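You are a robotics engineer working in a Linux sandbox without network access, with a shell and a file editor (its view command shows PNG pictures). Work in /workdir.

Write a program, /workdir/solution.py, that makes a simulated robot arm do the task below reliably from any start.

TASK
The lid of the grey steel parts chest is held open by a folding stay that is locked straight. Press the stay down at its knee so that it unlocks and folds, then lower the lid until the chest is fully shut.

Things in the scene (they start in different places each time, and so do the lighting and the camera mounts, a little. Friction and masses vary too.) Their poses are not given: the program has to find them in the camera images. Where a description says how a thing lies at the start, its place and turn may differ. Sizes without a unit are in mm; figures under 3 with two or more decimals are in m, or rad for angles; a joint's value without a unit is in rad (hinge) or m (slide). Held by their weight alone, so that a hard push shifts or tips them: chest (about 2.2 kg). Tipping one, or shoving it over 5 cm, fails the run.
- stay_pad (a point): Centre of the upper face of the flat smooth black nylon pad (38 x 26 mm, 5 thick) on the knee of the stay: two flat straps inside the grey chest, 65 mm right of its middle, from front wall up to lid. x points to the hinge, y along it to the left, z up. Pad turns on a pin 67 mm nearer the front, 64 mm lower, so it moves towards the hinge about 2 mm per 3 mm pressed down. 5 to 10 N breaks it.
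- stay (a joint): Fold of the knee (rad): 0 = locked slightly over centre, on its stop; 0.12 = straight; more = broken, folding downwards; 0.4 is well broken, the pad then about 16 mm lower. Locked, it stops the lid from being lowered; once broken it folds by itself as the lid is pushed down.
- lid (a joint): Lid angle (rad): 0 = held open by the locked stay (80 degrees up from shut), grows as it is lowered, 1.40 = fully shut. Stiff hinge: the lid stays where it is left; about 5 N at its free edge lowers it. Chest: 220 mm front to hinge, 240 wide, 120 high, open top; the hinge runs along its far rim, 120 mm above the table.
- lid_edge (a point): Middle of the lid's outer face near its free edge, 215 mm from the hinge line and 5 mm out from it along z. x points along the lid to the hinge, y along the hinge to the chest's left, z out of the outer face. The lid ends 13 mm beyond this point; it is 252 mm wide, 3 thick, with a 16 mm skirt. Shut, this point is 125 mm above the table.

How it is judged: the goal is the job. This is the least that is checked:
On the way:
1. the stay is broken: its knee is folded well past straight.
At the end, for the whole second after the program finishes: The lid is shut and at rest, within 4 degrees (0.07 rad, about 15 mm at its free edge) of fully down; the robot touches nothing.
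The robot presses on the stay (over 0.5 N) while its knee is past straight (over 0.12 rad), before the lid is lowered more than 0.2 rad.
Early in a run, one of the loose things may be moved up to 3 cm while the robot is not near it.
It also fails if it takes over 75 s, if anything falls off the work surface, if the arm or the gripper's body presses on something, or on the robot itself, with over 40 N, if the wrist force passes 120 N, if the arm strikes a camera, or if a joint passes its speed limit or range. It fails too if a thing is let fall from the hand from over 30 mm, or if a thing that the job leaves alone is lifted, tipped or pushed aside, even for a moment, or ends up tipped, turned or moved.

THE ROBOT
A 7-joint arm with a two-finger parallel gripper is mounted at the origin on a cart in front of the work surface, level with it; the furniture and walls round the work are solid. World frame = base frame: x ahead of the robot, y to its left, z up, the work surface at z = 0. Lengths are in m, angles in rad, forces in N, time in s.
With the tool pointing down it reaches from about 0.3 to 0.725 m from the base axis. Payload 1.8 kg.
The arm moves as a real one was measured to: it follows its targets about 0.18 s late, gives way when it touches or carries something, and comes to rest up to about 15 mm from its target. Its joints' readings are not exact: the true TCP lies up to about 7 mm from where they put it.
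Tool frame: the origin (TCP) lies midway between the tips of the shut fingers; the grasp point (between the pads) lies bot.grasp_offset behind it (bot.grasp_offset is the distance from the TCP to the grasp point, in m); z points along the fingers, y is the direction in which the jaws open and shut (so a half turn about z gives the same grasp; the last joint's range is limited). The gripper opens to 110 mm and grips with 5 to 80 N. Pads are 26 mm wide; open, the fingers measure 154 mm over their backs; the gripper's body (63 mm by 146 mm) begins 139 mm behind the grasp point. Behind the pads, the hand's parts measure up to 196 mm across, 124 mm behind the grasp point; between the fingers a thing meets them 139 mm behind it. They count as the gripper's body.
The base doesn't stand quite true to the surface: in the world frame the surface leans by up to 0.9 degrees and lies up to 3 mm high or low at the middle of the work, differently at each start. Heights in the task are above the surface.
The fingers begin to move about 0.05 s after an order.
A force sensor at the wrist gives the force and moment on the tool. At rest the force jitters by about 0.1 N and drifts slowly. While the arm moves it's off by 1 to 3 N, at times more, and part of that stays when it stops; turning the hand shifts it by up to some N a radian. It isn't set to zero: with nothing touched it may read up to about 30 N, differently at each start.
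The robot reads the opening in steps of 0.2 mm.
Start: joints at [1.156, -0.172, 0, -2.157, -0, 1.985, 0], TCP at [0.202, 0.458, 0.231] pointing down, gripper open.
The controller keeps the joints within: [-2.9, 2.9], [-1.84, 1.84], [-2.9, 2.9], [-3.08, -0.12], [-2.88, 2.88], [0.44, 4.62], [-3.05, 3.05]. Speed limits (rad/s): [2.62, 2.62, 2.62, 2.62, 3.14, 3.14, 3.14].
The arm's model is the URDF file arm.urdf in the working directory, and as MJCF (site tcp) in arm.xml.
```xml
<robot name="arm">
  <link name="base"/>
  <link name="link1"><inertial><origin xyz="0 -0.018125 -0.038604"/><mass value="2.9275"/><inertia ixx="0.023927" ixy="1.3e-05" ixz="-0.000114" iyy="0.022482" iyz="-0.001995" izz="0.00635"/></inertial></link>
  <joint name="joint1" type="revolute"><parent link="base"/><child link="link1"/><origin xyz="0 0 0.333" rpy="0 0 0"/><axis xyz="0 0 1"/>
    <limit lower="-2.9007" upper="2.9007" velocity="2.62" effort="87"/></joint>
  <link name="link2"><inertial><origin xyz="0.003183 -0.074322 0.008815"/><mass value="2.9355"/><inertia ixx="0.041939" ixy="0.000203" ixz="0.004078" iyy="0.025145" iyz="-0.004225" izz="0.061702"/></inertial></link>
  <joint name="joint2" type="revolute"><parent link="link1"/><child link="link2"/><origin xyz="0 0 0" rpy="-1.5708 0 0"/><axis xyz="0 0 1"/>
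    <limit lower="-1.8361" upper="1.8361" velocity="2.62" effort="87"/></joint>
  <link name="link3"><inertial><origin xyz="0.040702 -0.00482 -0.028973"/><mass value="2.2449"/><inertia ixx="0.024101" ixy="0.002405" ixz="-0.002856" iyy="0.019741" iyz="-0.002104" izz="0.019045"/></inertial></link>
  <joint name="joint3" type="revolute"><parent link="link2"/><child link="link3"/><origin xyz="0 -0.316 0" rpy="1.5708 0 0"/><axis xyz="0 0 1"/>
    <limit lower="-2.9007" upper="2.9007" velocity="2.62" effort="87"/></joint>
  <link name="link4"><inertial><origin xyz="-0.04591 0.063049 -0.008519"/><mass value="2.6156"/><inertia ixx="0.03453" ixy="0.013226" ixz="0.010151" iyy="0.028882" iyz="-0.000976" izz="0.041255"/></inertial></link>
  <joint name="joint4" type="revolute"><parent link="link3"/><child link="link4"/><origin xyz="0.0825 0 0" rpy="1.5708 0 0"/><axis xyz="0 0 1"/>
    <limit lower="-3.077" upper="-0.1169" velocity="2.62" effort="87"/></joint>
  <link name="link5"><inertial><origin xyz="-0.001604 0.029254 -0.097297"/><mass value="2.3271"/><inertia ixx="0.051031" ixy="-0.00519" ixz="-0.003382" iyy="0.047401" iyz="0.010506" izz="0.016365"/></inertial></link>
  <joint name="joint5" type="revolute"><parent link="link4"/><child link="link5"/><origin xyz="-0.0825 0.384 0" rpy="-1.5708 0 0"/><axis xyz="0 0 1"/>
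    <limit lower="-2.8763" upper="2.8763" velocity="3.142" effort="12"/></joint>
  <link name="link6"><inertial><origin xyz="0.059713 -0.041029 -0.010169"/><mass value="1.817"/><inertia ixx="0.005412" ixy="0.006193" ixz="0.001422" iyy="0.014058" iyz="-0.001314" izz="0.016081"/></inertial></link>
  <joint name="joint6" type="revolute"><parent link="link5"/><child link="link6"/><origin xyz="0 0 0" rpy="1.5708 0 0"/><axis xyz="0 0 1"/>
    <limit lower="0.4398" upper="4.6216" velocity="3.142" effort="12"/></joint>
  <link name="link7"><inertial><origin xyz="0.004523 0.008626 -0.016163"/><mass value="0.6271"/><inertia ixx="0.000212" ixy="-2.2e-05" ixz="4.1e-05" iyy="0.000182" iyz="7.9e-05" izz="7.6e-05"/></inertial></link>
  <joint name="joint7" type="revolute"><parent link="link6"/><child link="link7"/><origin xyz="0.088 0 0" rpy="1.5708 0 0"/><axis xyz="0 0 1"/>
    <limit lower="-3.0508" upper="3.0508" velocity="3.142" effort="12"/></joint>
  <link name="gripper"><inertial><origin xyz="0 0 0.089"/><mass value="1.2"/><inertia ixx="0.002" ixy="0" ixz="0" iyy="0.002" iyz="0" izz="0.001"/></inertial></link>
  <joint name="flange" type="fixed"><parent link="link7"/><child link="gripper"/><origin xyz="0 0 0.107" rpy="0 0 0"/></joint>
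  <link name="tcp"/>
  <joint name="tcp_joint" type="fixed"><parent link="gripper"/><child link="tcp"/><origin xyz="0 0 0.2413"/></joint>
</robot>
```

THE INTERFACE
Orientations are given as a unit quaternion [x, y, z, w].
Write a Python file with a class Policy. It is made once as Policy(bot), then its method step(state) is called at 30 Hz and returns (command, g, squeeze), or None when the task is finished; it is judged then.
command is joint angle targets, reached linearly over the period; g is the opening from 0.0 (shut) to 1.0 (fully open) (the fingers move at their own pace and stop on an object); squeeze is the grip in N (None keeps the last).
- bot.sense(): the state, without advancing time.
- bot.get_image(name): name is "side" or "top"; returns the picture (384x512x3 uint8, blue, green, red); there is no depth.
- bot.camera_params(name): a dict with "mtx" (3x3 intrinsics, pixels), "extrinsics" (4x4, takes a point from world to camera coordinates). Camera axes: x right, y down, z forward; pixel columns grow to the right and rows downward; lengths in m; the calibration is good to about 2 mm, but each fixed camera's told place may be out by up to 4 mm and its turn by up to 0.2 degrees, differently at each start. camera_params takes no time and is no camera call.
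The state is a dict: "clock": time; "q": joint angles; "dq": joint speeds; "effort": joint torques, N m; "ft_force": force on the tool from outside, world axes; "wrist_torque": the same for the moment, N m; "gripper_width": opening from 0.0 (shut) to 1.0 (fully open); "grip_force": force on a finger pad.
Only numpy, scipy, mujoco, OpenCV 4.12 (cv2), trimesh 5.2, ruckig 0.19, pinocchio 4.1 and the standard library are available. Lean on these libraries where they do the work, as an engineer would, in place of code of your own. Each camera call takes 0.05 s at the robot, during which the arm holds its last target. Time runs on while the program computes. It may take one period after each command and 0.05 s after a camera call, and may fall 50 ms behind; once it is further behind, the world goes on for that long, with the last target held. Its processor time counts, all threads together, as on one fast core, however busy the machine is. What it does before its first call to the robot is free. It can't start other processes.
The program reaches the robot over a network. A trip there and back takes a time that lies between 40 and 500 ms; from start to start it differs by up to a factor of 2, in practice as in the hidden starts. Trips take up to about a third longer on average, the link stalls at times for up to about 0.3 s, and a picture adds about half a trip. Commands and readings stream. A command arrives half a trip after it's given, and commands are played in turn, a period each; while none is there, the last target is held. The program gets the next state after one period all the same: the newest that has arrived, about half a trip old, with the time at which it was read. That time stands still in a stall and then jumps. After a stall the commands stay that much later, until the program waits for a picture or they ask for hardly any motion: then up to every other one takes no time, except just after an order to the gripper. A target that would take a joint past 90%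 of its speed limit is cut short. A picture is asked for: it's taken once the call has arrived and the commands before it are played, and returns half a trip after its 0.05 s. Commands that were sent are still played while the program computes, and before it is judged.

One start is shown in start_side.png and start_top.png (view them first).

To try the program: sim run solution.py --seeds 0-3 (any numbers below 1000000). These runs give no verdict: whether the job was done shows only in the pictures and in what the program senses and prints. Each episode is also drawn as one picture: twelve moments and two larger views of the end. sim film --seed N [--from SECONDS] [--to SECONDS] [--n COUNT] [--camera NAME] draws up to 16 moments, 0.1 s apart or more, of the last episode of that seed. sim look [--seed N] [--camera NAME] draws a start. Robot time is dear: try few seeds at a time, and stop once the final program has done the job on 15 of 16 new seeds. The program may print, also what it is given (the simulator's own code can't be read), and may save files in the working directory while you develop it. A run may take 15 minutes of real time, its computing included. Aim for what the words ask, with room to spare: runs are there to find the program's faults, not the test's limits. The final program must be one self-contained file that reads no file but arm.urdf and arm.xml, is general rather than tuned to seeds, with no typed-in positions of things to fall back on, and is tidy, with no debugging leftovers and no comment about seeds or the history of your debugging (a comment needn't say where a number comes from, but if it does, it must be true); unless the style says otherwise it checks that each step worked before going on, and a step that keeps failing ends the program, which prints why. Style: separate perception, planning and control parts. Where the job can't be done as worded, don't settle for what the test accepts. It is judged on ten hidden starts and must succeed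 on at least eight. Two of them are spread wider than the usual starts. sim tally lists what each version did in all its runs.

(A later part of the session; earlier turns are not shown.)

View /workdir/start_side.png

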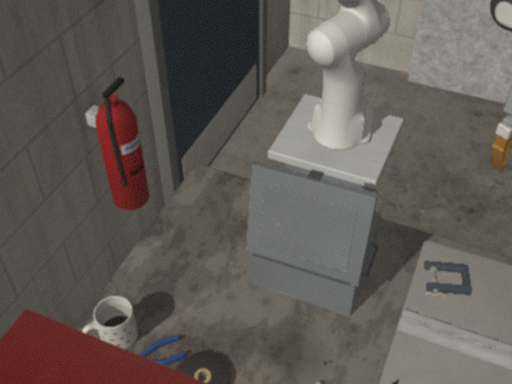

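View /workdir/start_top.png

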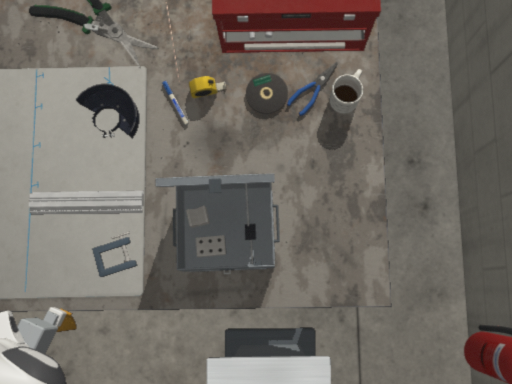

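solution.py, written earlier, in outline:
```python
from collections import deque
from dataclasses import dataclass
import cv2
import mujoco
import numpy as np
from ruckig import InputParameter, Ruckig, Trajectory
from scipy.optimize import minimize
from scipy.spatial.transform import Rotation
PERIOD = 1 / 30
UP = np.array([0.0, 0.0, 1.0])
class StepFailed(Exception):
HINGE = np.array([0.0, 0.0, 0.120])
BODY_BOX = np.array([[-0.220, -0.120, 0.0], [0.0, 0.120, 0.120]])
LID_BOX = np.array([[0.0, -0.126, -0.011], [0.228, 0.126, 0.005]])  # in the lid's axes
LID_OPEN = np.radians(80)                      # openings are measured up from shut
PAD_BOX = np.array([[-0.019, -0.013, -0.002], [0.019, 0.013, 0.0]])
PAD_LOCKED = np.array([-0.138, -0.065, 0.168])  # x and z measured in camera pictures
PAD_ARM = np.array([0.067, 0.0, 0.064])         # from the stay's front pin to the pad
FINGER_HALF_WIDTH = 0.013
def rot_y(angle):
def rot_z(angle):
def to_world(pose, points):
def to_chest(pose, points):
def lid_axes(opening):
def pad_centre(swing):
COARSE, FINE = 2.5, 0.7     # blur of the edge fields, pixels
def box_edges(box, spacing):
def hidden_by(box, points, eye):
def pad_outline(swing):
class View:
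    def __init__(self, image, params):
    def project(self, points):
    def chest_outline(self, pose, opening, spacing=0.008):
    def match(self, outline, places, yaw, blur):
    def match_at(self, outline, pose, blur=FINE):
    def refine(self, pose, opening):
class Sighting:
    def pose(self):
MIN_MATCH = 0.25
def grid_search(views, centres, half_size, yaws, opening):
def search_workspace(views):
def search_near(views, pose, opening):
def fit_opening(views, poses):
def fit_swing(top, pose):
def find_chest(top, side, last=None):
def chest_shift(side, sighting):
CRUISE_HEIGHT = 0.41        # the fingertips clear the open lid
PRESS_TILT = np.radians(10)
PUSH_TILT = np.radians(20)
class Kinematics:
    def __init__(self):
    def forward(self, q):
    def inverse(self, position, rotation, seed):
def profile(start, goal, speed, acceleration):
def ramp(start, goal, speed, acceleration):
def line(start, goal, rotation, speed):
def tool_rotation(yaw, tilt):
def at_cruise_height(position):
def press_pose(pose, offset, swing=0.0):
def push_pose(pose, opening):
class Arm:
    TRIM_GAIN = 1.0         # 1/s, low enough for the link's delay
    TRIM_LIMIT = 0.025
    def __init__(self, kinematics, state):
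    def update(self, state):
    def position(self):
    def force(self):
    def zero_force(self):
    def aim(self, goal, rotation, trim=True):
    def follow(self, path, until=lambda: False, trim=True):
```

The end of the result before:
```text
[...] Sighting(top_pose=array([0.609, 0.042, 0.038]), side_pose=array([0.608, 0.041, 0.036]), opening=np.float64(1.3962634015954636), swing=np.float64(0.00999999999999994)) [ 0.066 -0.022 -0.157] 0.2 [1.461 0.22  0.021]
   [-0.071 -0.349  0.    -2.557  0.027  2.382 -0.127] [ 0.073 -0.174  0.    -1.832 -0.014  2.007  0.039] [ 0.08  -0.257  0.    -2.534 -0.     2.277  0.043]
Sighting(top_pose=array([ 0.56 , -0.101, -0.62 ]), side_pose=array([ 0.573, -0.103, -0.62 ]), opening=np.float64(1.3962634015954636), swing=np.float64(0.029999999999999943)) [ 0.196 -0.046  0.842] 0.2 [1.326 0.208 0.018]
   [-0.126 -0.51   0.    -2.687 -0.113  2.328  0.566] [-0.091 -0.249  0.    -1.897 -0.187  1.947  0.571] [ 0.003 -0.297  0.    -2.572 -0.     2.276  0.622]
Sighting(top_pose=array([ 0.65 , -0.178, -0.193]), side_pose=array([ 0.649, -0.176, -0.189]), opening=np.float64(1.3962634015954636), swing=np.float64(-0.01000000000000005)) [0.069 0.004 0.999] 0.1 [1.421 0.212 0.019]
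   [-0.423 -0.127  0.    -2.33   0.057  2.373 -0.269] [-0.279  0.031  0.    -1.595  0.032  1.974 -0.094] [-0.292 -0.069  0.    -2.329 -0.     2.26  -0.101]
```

```bash
cd /workdir; cat > plot.py <<'E'
import pickle,sys,numpy as np
from solution import *
np.set_printoptions(precision=1,suppress=True,linewidth=200,floatmode='fixed')
log,imgs,sights=pickle.load(open(f'data/run_{sys.argv[1]}.pk','rb'))
pose=.65*sights[0][1]+.35*sights[0][2];R=rot_z(pose[2]);n=int(sys.argv[2]) if len(sys.argv)>2 else 8
last=None
for i,l in enumerate(log):
    a=np.array(l[:-1],float)
    if l[-1]!=last: print('--',l[-1])
    fine=('press_pad' in l[-1] or 'push_lid' in l[-1]) and 'swing' not in l[-1]
    if l[-1]!=last or (fine and i%n==0): print('%.2f'%a[0],'goal',to_chest(pose,a[1:4])*1e3,'err',(a[4:7]-a[1:4])@R*1e3,'trim',a[7:10]@R*1e3,'F',a[13:16]@R)
    last=l[-1]
E
cat solution.py dbg_tail.py > dbg.py; sim run dbg.py --seeds 0
```

```text
seed 0: ran (42.53 s, 1.66 s of it while the program computed)
  peaks (forces smoothed over 0.04 s; joint_speed as a share of its limit): {'wrist_N': 16.38, 'joint_speed': 0.46}
  printed:
    t=1.2 [ 0.6623 -0.204  -0.5107] [ 0.6596 -0.199  -0.5116] open 80.0 swing 0.01
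    t=18.2 [ 0.6609 -0.2034 -0.5113] [ 0.6585 -0.1985 -0.5126] open 79.0 swing 0.34
    done: the lid is shut
    t=40.0 [ 0.6644 -0.2024 -0.5067] [ 0.6599 -0.1972 -0.5027] open 1.0 swing 0.13
    log 662_-204
seed 0 drawn, picture: /workdir/pics/film_13_0.png
1 run
```

View /workdir/pics/film_13_0.png

```bash
cd /workdir; python3 plot.py 662_-204 6
```

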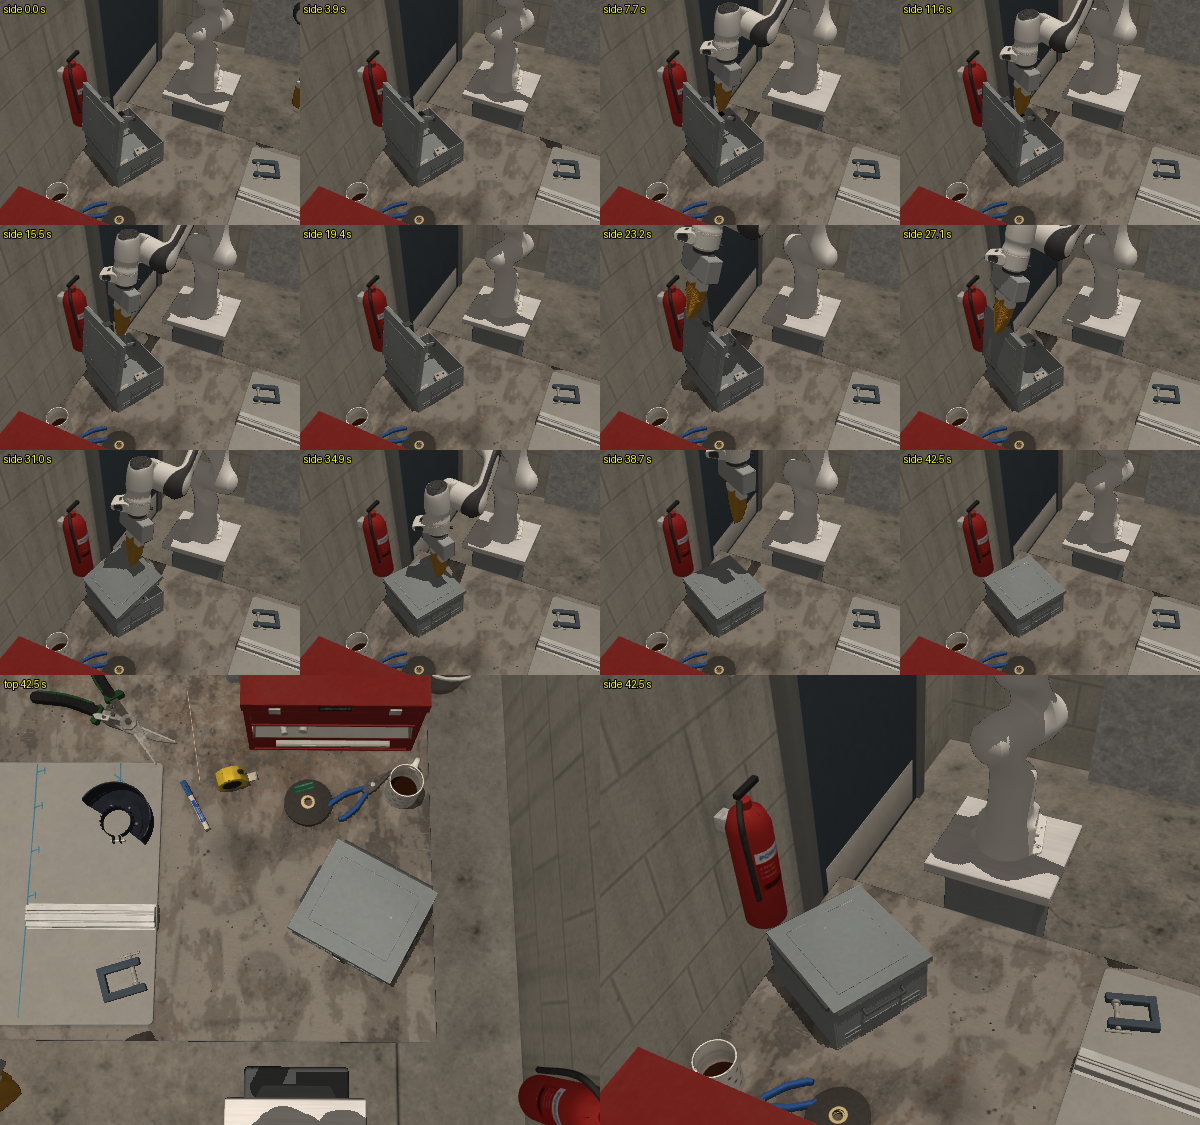

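```text
-- withdraw_and_look/move_to/follow
0.00 goal [-723.8  351.2  232.0] err [-0.0 -0.0 -0.0] trim [0.0 0.0 0.0] F [0.0 0.0 0.0]
-- break_stay/swing_to
1.18 goal [-723.8  351.2  410.0] err [  0.1  -1.5 -39.1] trim [0.0 0.0 0.0] F [-0.3  0.4  0.7]
-- break_stay/move_to/follow
5.08 goal [-138.0  -65.0  410.0] err [-12.5  74.6  -1.2] trim [0.0 0.0 0.0] F [ 4.2 -3.0 -0.8]
-- break_stay/press_pad/settle/come_to_rest/hold/follow
7.07 goal [-138.0  -65.0  198.0] err [ 0.0  5.8 37.4] trim [0.0 0.0 0.0] F [ 1.8 -1.3  0.5]
7.10 goal [-138.0  -65.0  198.0] err [-0.4  5.8 31.5] trim [0.0 0.0 0.0] F [ 1.8 -1.1  0.5]
7.29 goal [-138.0  -65.0  198.0] err [-2.1  5.5  6.0] trim [0.0 0.0 0.0] F [ 1.4 -1.1 -1.0]
-- break_stay/press_pad/settle/hold/follow
7.49 goal [-138.0  -65.0  198.0] err [-2.2  5.5  0.2] trim [ 0.1 -0.2 -0.0] F [ 1.7 -1.1  0.0]
7.70 goal [-138.0  -65.0  198.0] err [-1.6  5.6  0.4] trim [ 0.4 -1.3  0.0] F [ 2.0 -0.8  0.1]
7.90 goal [-138.0  -65.0  198.0] err [-1.5  5.6  0.4] trim [ 0.7 -2.4  0.0] F [ 2.0 -0.7  0.1]
8.09 goal [-138.0  -65.0  198.0] err [-1.4  4.8  0.4] trim [ 1.0 -3.5 -0.1] F [ 2.0 -0.8  0.2]
8.29 goal [-138.0  -65.0  198.0] err [-1.1  3.6  0.5] trim [ 1.3 -4.3 -0.2] F [ 1.9 -0.9  0.4]
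8.50 goal [-138.0  -65.0  198.0] err [-0.9  2.5  0.5] trim [ 1.5 -4.9 -0.3] F [ 1.8 -1.1  0.5]
-- break_stay/press_pad/move_to/follow
8.67 goal [-138.0  -65.0  198.0] err [-0.7  1.7  0.5] trim [ 1.6 -5.2 -0.3] F [0.0 0.0 0.0]
8.69 goal [-138.0  -65.0  197.8] err [-0.7  1.6  0.7] trim [ 1.6 -5.3 -0.4] F [-0.1 -0.0  0.0]
8.90 goal [-138.0  -65.0  195.0] err [-0.5  1.0  3.6] trim [ 1.7 -5.5 -0.5] F [-0.2  0.2 -0.0]
9.09 goal [-138.0  -65.0  192.0] err [-0.4  0.6  6.6] trim [ 1.8 -5.7 -0.6] F [-0.3 -0.0  0.3]
9.30 goal [-138.0  -65.0  189.0] err [-0.0  0.3  9.6] trim [ 1.9 -5.7 -0.7] F [-0.0  0.0  0.4]
9.45 goal [-138.0  -65.0  186.0] err [-0.2  0.1 11.3] trim [ 1.9 -5.8 -0.7] F [-0.1  0.1  0.3]
9.70 goal [-138.0  -65.0  183.0] err [-0.7 -0.1 10.6] trim [ 2.0 -5.8 -0.7] F [ 0.1 -0.0  0.4]
9.90 goal [-138.0  -65.0  180.0] err [-0.7 -0.1 10.8] trim [ 2.1 -5.7 -0.7] F [-0.1  0.1  0.2]
10.10 goal [-138.0  -65.0  177.0] err [-0.5 -0.1 11.0] trim [ 2.2 -5.7 -0.7] F [-0.2  0.3  0.2]
10.30 goal [-138.0  -65.0  174.0] err [-0.4 -0.2 11.0] trim [ 2.3 -5.7 -0.7] F [-0.3  0.1  0.3]
10.50 goal [-138.0  -65.0  171.0] err [-0.3 -0.1 10.9] trim [ 2.4 -5.7 -0.7] F [-0.1  0.3  0.2]
10.70 goal [-138.0  -65.0  168.0] err [-0.1 -0.1 11.0] trim [ 2.4 -5.6 -0.7] F [0.3 0.2 0.6]
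10.90 goal [-138.0  -65.0  165.0] err [-0.0 -0.1 10.9] trim [ 2.5 -5.6 -0.7] F [-0.1  0.1  0.4]
11.09 goal [-138.0  -65.0  162.0] err [ 0.3 -0.1 12.1] trim [ 2.4 -5.6 -0.7] F [-0.9  0.1  2.2]
11.30 goal [-138.0  -65.0  159.0] err [ 0.6 -0.0 14.8] trim [ 2.3 -5.6 -0.7] F [-1.2 -0.1  2.9]
-- break_stay/press_pad/follow
11.32 goal [-134.9  -65.0  170.2] err [-2.4 -0.0  3.4] trim [ 2.3 -5.6 -0.8] F [-1.3 -0.2  3.0]
11.50 goal [-134.0  -65.0  169.2] err [-2.8 -0.0  3.8] trim [ 2.1 -5.6 -1.1] F [-1.2 -0.1  3.5]
11.69 goal [-131.7  -65.0  166.4] err [-4.0  0.1  5.7] trim [ 2.3 -5.6 -1.5] F [-0.7 -0.2  4.4]
11.89 goal [-129.5  -65.0  163.4] err [-6.1  0.0  8.8] trim [ 2.5 -5.6 -1.9] F [-0.5  0.2  3.4]
12.09 goal [-127.4  -65.0  160.3] err [-8.2 -0.1 11.8] trim [ 2.6 -5.6 -2.3] F [-0.4  0.4  3.4]
12.29 goal [-125.4  -65.0  157.2] err [-9.2 -0.1 13.9] trim [ 2.7 -5.6 -2.6] F [-1.0  0.4  3.8]
12.50 goal [-123.6  -65.0  154.0] err [-7.9 -0.0 14.0] trim [ 2.5 -5.6 -2.7] F [-0.1  0.8  3.7]
12.70 goal [-121.9  -65.0  150.7] err [-6.9  0.1 14.3] trim [ 2.3 -5.6 -2.9] F [-0.3  0.4  4.7]
12.90 goal [-121.3  -65.0  149.3] err [-5.8  0.1 13.6] trim [ 2.1 -5.6 -3.1] F [-0.3  0.6  5.0]
-- break_stay/press_pad/hold/follow
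12.97 goal [-121.3  -65.0  149.3] err [-5.2  0.1 12.8] trim [ 2.0 -5.6 -3.1] F [-0.2  0.4  5.4]
13.10 goal [-121.3  -65.0  149.3] err [-4.0  0.2 11.2] trim [ 1.8 -5.6 -3.3] F [-0.1  0.6  5.5]
13.30 goal [-121.3  -65.0  149.3] err [-2.7  0.2  9.4] trim [ 1.5 -5.7 -3.6] F [-0.3  0.3  5.6]
13.50 goal [-121.3  -65.0  149.3] err [-2.5  0.2  9.2] trim [ 1.4 -5.7 -4.3] F [-0.6  0.2  5.8]
13.69 goal [-121.3  -65.0  149.3] err [-2.5  0.2  9.2] trim [ 1.7 -5.8 -5.7] F [-0.5  0.3  6.0]
13.90 goal [-121.3  -65.0  149.3] err [-2.4  0.2  9.1] trim [ 2.2 -5.8 -7.6] F [-0.7  0.1  6.1]
-- break_stay/press_pad/move_to/follow
13.97 goal [-121.3  -65.0  149.4] err [-2.3  0.2  8.9] trim [ 2.2 -5.8 -7.9] F [-0.8  0.1  6.2]
14.10 goal [-122.5  -65.0  151.8] err [-0.7  0.2  5.9] trim [ 2.2 -5.8 -7.9] F [-0.8  0.4  6.4]
14.29 goal [-130.2  -65.0  167.2] err [  7.8   0.2 -10.7] trim [ 2.2 -5.8 -7.9] F [-0.6  0.4  6.4]
14.50 goal [-138.7  -65.0  184.2] err [ 16.7   0.3 -28.1] trim [ 2.2 -5.8 -7.9] F [-0.3  0.3  6.2]
14.70 goal [-141.3  -65.0  189.3] err [ 18.9   0.3 -31.7] trim [ 2.2 -5.8 -7.9] F [0.6 0.0 1.9]
-- break_stay/withdraw_and_look/move_to/follow
14.76 goal [-141.3  -65.0  189.4] err [ 17.3   0.1 -30.5] trim [ 2.2 -5.8 -7.9] F [0.7 0.0 0.4]
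-- break_stay/withdraw_and_look/swing_to
16.23 goal [-141.3  -65.0  410.0] err [  0.7  -2.3 -47.5] trim [ 2.2 -5.8 -7.9] F [ 0.2 -0.3  0.2]
-- shut_lid/push_lid/swing_to
18.17 goal [-723.8  351.2  410.0] err [86.3  7.3 -7.0] trim [0.0 0.0 0.0] F [-3.7  1.7 -0.7]
-- shut_lid/push_lid/settle/come_to_rest/hold/follow
21.07 goal [  3.1  -0.1 410.0] err [-48.6  81.2  -8.0] trim [0.0 0.0 0.0] F [ 1.4 -1.4  0.0]
21.17 goal [  3.1  -0.1 410.0] err [-27.0  39.5  -7.6] trim [0.0 0.0 0.0] F [ 2.5 -0.9  1.0]
21.37 goal [  3.1  -0.1 410.0] err [-8.7 -4.7 -6.0] trim [0.0 0.0 0.0] F [ 0.7 -2.1  0.3]
21.57 goal [  3.1  -0.1 410.0] err [-8.9 -0.5 -4.3] trim [0.0 0.0 0.0] F [-0.6  0.4  0.4]
-- shut_lid/push_lid/settle/hold/follow
21.74 goal [  3.1  -0.1 410.0] err [-9.7  3.6 -4.2] trim [ 0.3 -0.1  0.1] F [-0.3  0.5  0.2]
21.77 goal [  3.1  -0.1 410.0] err [-9.7  3.7 -4.2] trim [ 0.6 -0.2  0.3] F [-0.3  0.7  0.3]
21.98 goal [  3.1  -0.1 410.0] err [-9.7  3.6 -4.2] trim [ 2.6 -1.0  1.1] F [-0.2  0.4  0.6]
22.17 goal [  3.1  -0.1 410.0] err [-9.6  3.5 -4.1] trim [ 4.5 -1.7  2.0] F [-0.2  0.3  0.4]
22.38 goal [  3.1  -0.1 410.0] err [-8.5  2.9 -2.7] trim [ 6.3 -2.3  2.6] F [-0.3  0.6  0.4]
22.57 goal [  3.1  -0.1 410.0] err [-6.1  2.2 -1.7] trim [ 7.8 -2.8  3.0] F [-0.3  0.3  0.6]
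-- shut_lid/push_lid/move_to/follow
22.77 goal [  3.1  -0.1 410.0] err [-3.5  1.6 -1.0] trim [ 8.7 -3.2  3.3] F [0.0 0.2 0.4]
22.98 goal [  3.1  -0.1 402.7] err [-1.2  1.3  6.7] trim [ 9.1 -3.5  3.3] F [-0.5  0.4  0.6]
23.18 goal [  3.1  -0.1 383.3] err [ 0.5  1.0 26.5] trim [ 9.2 -3.7  3.4] F [-0.2  0.1  0.5]
23.37 goal [  3.1  -0.1 363.3] err [ 1.0  0.6 44.4] trim [ 9.0 -3.9  3.3] F [-0.4  0.4  0.9]
23.57 goal [  3.1  -0.1 343.3] err [ 4.3  0.9 52.7] trim [ 8.5 -4.0  3.4] F [-0.2  0.7  0.9]
23.77 goal [  3.1  -0.1 330.1] err [ 7.2  1.4 45.6] trim [ 7.2 -4.2  3.5] F [-0.6  0.2  0.9]
-- shut_lid/push_lid/settle/come_to_rest/hold/follow
23.93 goal [  3.1  -0.1 329.4] err [ 8.1  1.5 29.4] trim [ 6.2 -4.4  3.5] F [0.2 0.3 0.5]
23.96 goal [  3.1  -0.1 329.4] err [ 8.2  1.5 26.0] trim [ 6.2 -4.4  3.5] F [0.5 0.5 0.2]
24.17 goal [  3.1  -0.1 329.4] err [8.1 1.4 7.3] trim [ 6.2 -4.4  3.5] F [-0.3  0.5  0.2]
-- shut_lid/push_lid/settle/hold/follow
24.38 goal [  3.1  -0.1 329.4] err [7.8 1.6 1.3] trim [ 6.0 -4.5  3.5] F [ 0.0 -0.0  0.2]
24.57 goal [  3.1  -0.1 329.4] err [8.0 1.6 1.8] trim [ 4.4 -4.8  3.5] F [-0.2  0.1  0.6]
24.77 goal [  3.1  -0.1 329.4] err [8.0 1.7 2.3] trim [ 2.8 -5.1  3.3] F [-0.5  0.1  0.5]
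24.98 goal [  3.1  -0.1 329.4] err [7.4 1.5 2.4] trim [ 1.2 -5.4  2.9] F [-0.3  0.2  0.4]
25.17 goal [  3.1  -0.1 329.4] err [6.0 1.2 2.5] trim [-0.1 -5.7  2.4] F [-0.1  0.3  0.2]
25.38 goal [  3.1  -0.1 329.4] err [4.4 0.8 2.2] trim [-1.1 -5.9  1.9] F [-0.3  0.2  0.6]
25.57 goal [  3.1  -0.1 329.4] err [2.9 0.5 1.6] trim [-1.8 -6.0  1.5] F [-0.1  0.2  0.6]
-- shut_lid/push_lid/follow
25.64 goal [  3.1  -0.1 329.4] err [2.5 0.3 1.5] trim [-2.0 -6.0  1.4] F [0.0 0.0 0.0]
25.77 goal [  2.6  -0.1 329.3] err [2.3 0.2 1.1] trim [-2.3 -6.1  1.2] F [-0.3 -0.1  0.4]
25.97 goal [ -1.1  -0.1 329.2] err [ 5.2 -0.0  0.9] trim [-2.5 -6.1  1.1] F [-0.1 -0.1  0.3]
26.18 goal [ -8.9  -0.1 328.6] err [12.2 -0.2  1.1] trim [-2.6 -6.0  1.0] F [ 0.0 -0.1  0.2]
26.38 goal [-19.0  -0.1 327.3] err [20.2 -0.8  1.9] trim [-2.6 -6.0  1.0] F [ 0.2 -0.2 -0.1]
26.57 goal [-28.9  -0.1 324.8] err [25.0 -1.3  3.9] trim [-2.7 -5.7  1.0] F [ 0.1 -0.0  0.0]
26.77 goal [-38.7  -0.1 321.8] err [25.5 -1.6  6.4] trim [-2.7 -5.4  1.0] F [-0.0 -0.3 -0.2]
26.92 goal [-48.2  -0.1 318.3] err [31.6 -1.6 10.4] trim [-2.6 -5.1  0.9] F [ 4.1  0.4 -0.8]
27.18 goal [-57.5  -0.1 314.3] err [39.0 -1.5 14.6] trim [-2.5 -4.8  0.7] F [ 5.4  0.3 -0.0]
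27.38 goal [-66.6  -0.1 309.9] err [42.9 -1.5 17.9] trim [-2.5 -4.5  0.4] F [5.2 0.5 0.1]
27.57 goal [-75.4  -0.1 305.0] err [45.8 -1.4 21.4] trim [-2.5 -4.2  0.1] F [4.8 0.5 1.6]
27.77 goal [-83.9  -0.1 299.8] err [45.0 -1.4 24.0] trim [-2.8 -4.0 -0.4] F [ 3.9 -0.1  2.0]
27.98 goal [-92.1  -0.1 294.1] err [43.0 -1.4 26.5] trim [-3.1 -3.7 -1.0] F [ 3.8 -0.6  2.4]
28.17 goal [-99.8  -0.1 287.8] err [42.3 -1.2 29.6] trim [-3.3 -3.4 -1.7] F [3.4 0.2 3.1]
28.38 goal [-107.3   -0.1  281.2] err [40.1 -1.1 31.6] trim [-3.5 -3.2 -2.5] F [ 2.9 -0.2  4.0]
28.57 goal [-114.3   -0.1  274.2] err [37.4 -0.8 32.3] trim [-3.7 -3.0 -3.1] F [ 2.7 -0.6  3.7]
28.77 goal [-121.1   -0.1  266.8] err [34.9 -0.8 32.3] trim [-3.5 -2.9 -3.3] F [1.4 0.0 3.8]
28.98 goal [-127.4   -0.0  259.2] err [35.1 -0.9 32.2] trim [-3.5 -2.7 -3.1] F [1.8 0.5 3.9]
29.17 goal [-133.3   -0.0  251.3] err [35.3 -1.4 32.2] trim [-4.1 -2.5 -2.6] F [2.3 0.4 3.6]
29.36 goal [-138.8   -0.0  243.1] err [34.0 -2.1 33.0] trim [-4.7 -2.1 -1.9] F [1.3 0.7 3.6]
29.57 goal [-143.9   -0.0  234.7] err [31.5 -2.6 33.7] trim [-5.6 -1.6 -1.2] F [0.8 1.4 2.6]
29.77 goal [-148.6   -0.0  226.1] err [28.2 -2.7 34.5] trim [-6.3 -1.1 -0.5] F [1.4 1.6 2.3]
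29.98 goal [-152.8   -0.0  217.3] err [25.2 -3.0 35.9] trim [-7.0 -0.5 -0.1] F [2.2 1.7 1.1]
30.15 goal [-157.3   -0.0  208.6] err [23.6 -3.5 38.0] trim [-7.4  0.1  0.3] F [1.9 0.5 1.6]
30.38 goal [-161.5   -0.0  199.8] err [20.9 -3.6 37.7] trim [-7.9  0.8  0.3] F [2.2 0.9 1.0]
30.57 goal [-165.1   -0.0  190.8] err [19.0 -3.6 38.0] trim [-8.1  1.5  0.4] F [2.1 0.4 1.3]
30.77 goal [-168.4   -0.0  181.6] err [17.2 -3.5 38.5] trim [-8.2  2.2  0.4] F [1.4 0.5 1.3]
30.98 goal [-171.2   -0.0  172.2] err [15.3 -3.4 39.0] trim [-8.2  2.9  0.4] F [ 1.8 -0.1  1.3]
31.18 goal [-173.6   -0.0  162.7] err [13.2 -3.3 39.3] trim [-8.2  3.6  0.5] F [ 1.8 -0.2  1.0]
31.38 goal [-175.5   -0.0  153.4] err [10.9 -3.1 39.0] trim [-8.2  4.2  0.5] F [ 1.3 -0.3  1.1]
31.57 goal [-176.7   -0.0  145.5] err [ 8.2 -2.7 37.3] trim [-8.2  4.8  0.5] F [ 1.3 -0.4  1.5]
31.77 goal [-177.3   -0.0  141.1] err [ 4.7 -2.3 31.0] trim [-8.0  5.3  0.4] F [ 1.1 -0.0  1.1]
31.98 goal [-177.4   -0.0  140.2] err [ 1.7 -2.1 23.2] trim [-7.6  5.7  0.3] F [ 1.0 -0.5  0.6]
-- shut_lid/push_lid/move_to/follow
32.04 goal [-177.4   -0.0  140.1] err [ 0.5 -2.0 20.7] trim [-7.6  5.8  0.3] F [ 1.0 -0.0  0.8]
32.17 goal [-177.4   -0.0  138.9] err [-1.0 -1.7 17.4] trim [-7.6  5.8  0.3] F [ 0.8 -0.2  1.1]
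32.38 goal [-177.4   -0.0  136.5] err [-2.4 -1.4 13.6] trim [-7.6  5.8  0.3] F [ 1.2 -0.4  0.4]
32.58 goal [-177.4   -0.0  134.1] err [-2.8 -1.2 13.8] trim [-7.6  5.8  0.3] F [ 0.6 -0.4  0.6]
32.77 goal [-177.4   -0.0  131.7] err [-2.9 -1.2 15.6] trim [-7.6  5.8  0.3] F [ 0.7 -0.5  1.0]
32.98 goal [-177.4   -0.0  129.3] err [-3.1 -1.2 15.9] trim [-7.6  5.8  0.3] F [ 0.4 -0.6  0.9]
33.17 goal [-177.4   -0.0  126.9] err [-3.3 -1.2 15.6] trim [-7.6  5.8  0.3] F [ 0.7 -0.1  0.8]
33.38 goal [-177.4   -0.0  124.5] err [-3.5 -1.1 15.4] trim [-7.6  5.8  0.3] F [ 0.6 -0.1  0.9]
33.58 goal [-177.4   -0.0  122.1] err [-3.7 -1.1 15.4] trim [-7.6  5.8  0.3] F [ 0.2 -0.3  0.7]
33.77 goal [-177.4   -0.0  119.7] err [-3.8 -1.1 15.4] trim [-7.6  5.8  0.3] F [ 0.5 -0.2  0.8]
33.98 goal [-177.4   -0.0  117.3] err [-3.9 -1.0 15.8] trim [-7.6  5.8  0.3] F [ 0.3 -0.8  1.6]
34.17 goal [-177.4   -0.0  114.9] err [-3.9 -1.0 17.5] trim [-7.6  5.8  0.3] F [-0.1 -0.8  2.3]
34.37 goal [-177.4   -0.0  112.5] err [-3.9 -1.0 19.0] trim [-7.6  5.8  0.3] F [-0.1 -0.7  3.4]
34.58 goal [-177.4   -0.0  110.1] err [-3.9 -0.9 20.6] trim [-7.6  5.8  0.3] F [-0.4 -1.1  4.5]
34.77 goal [-177.4   -0.0  107.7] err [-3.6 -0.8 22.0] trim [-7.6  5.8  0.3] F [-0.0 -1.8  5.2]
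34.98 goal [-177.4   -0.0  105.3] err [-3.3 -0.7 23.8] trim [-7.6  5.8  0.3] F [-0.8 -2.7  7.5]
35.17 goal [-177.4   -0.0  102.9] err [-3.3 -0.7 26.1] trim [-7.6  5.8  0.3] F [-1.0 -2.7  8.2]
35.38 goal [-177.4   -0.0  100.5] err [-3.3 -0.7 28.3] trim [-7.6  5.8  0.3] F [-1.8 -3.1 10.0]
-- shut_lid/push_lid/hold/follow
35.50 goal [-177.4   -0.0  100.2] err [-3.3 -0.7 28.6] trim [-7.6  5.8  0.3] F [-2.0 -3.3 11.1]
35.58 goal [-177.4   -0.0  100.2] err [-3.2 -0.7 28.5] trim [-7.6  5.8  0.3] F [-2.1 -3.4 11.7]
35.77 goal [-177.4   -0.0  100.2] err [-3.2 -0.6 28.4] trim [-7.6  5.8  0.3] F [-2.7 -3.7 13.5]
-- shut_lid/push_lid/move_to/follow
35.81 goal [-177.4   -0.0  100.2] err [-3.2 -0.6 28.4] trim [-7.6  5.8  0.3] F [-2.7 -3.6 13.8]
35.97 goal [-176.6   -0.0  104.8] err [-4.0 -0.6 23.6] trim [-7.6  5.8  0.3] F [-3.3 -4.0 15.0]
36.17 goal [-173.7   -0.0  122.0] err [-6.8 -0.6  6.5] trim [-7.6  5.8  0.3] F [-3.3 -4.0 15.1]
36.38 goal [-172.4   -0.0  130.1] err [-8.1 -0.6 -1.5] trim [-7.6  5.8  0.3] F [-3.2 -4.0 14.9]
-- shut_lid/withdraw_and_look/move_to/follow
36.48 goal [-172.4   -0.0  130.2] err [-8.0 -0.6 -1.3] trim [-7.6  5.8  0.3] F [-3.0 -3.5 10.7]
-- shut_lid/withdraw_and_look/swing_to
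38.20 goal [-172.4   -0.0  410.0] err [ -9.5  -1.5 -34.6] trim [-7.6  5.8  0.3] F [-0.5 -0.2  1.0]
-- 
40.00 goal [-723.8  351.2  410.0] err [67.8 15.8 -3.6] trim [0.0 0.0 0.0] F [-3.9  2.8 -1.1]
```

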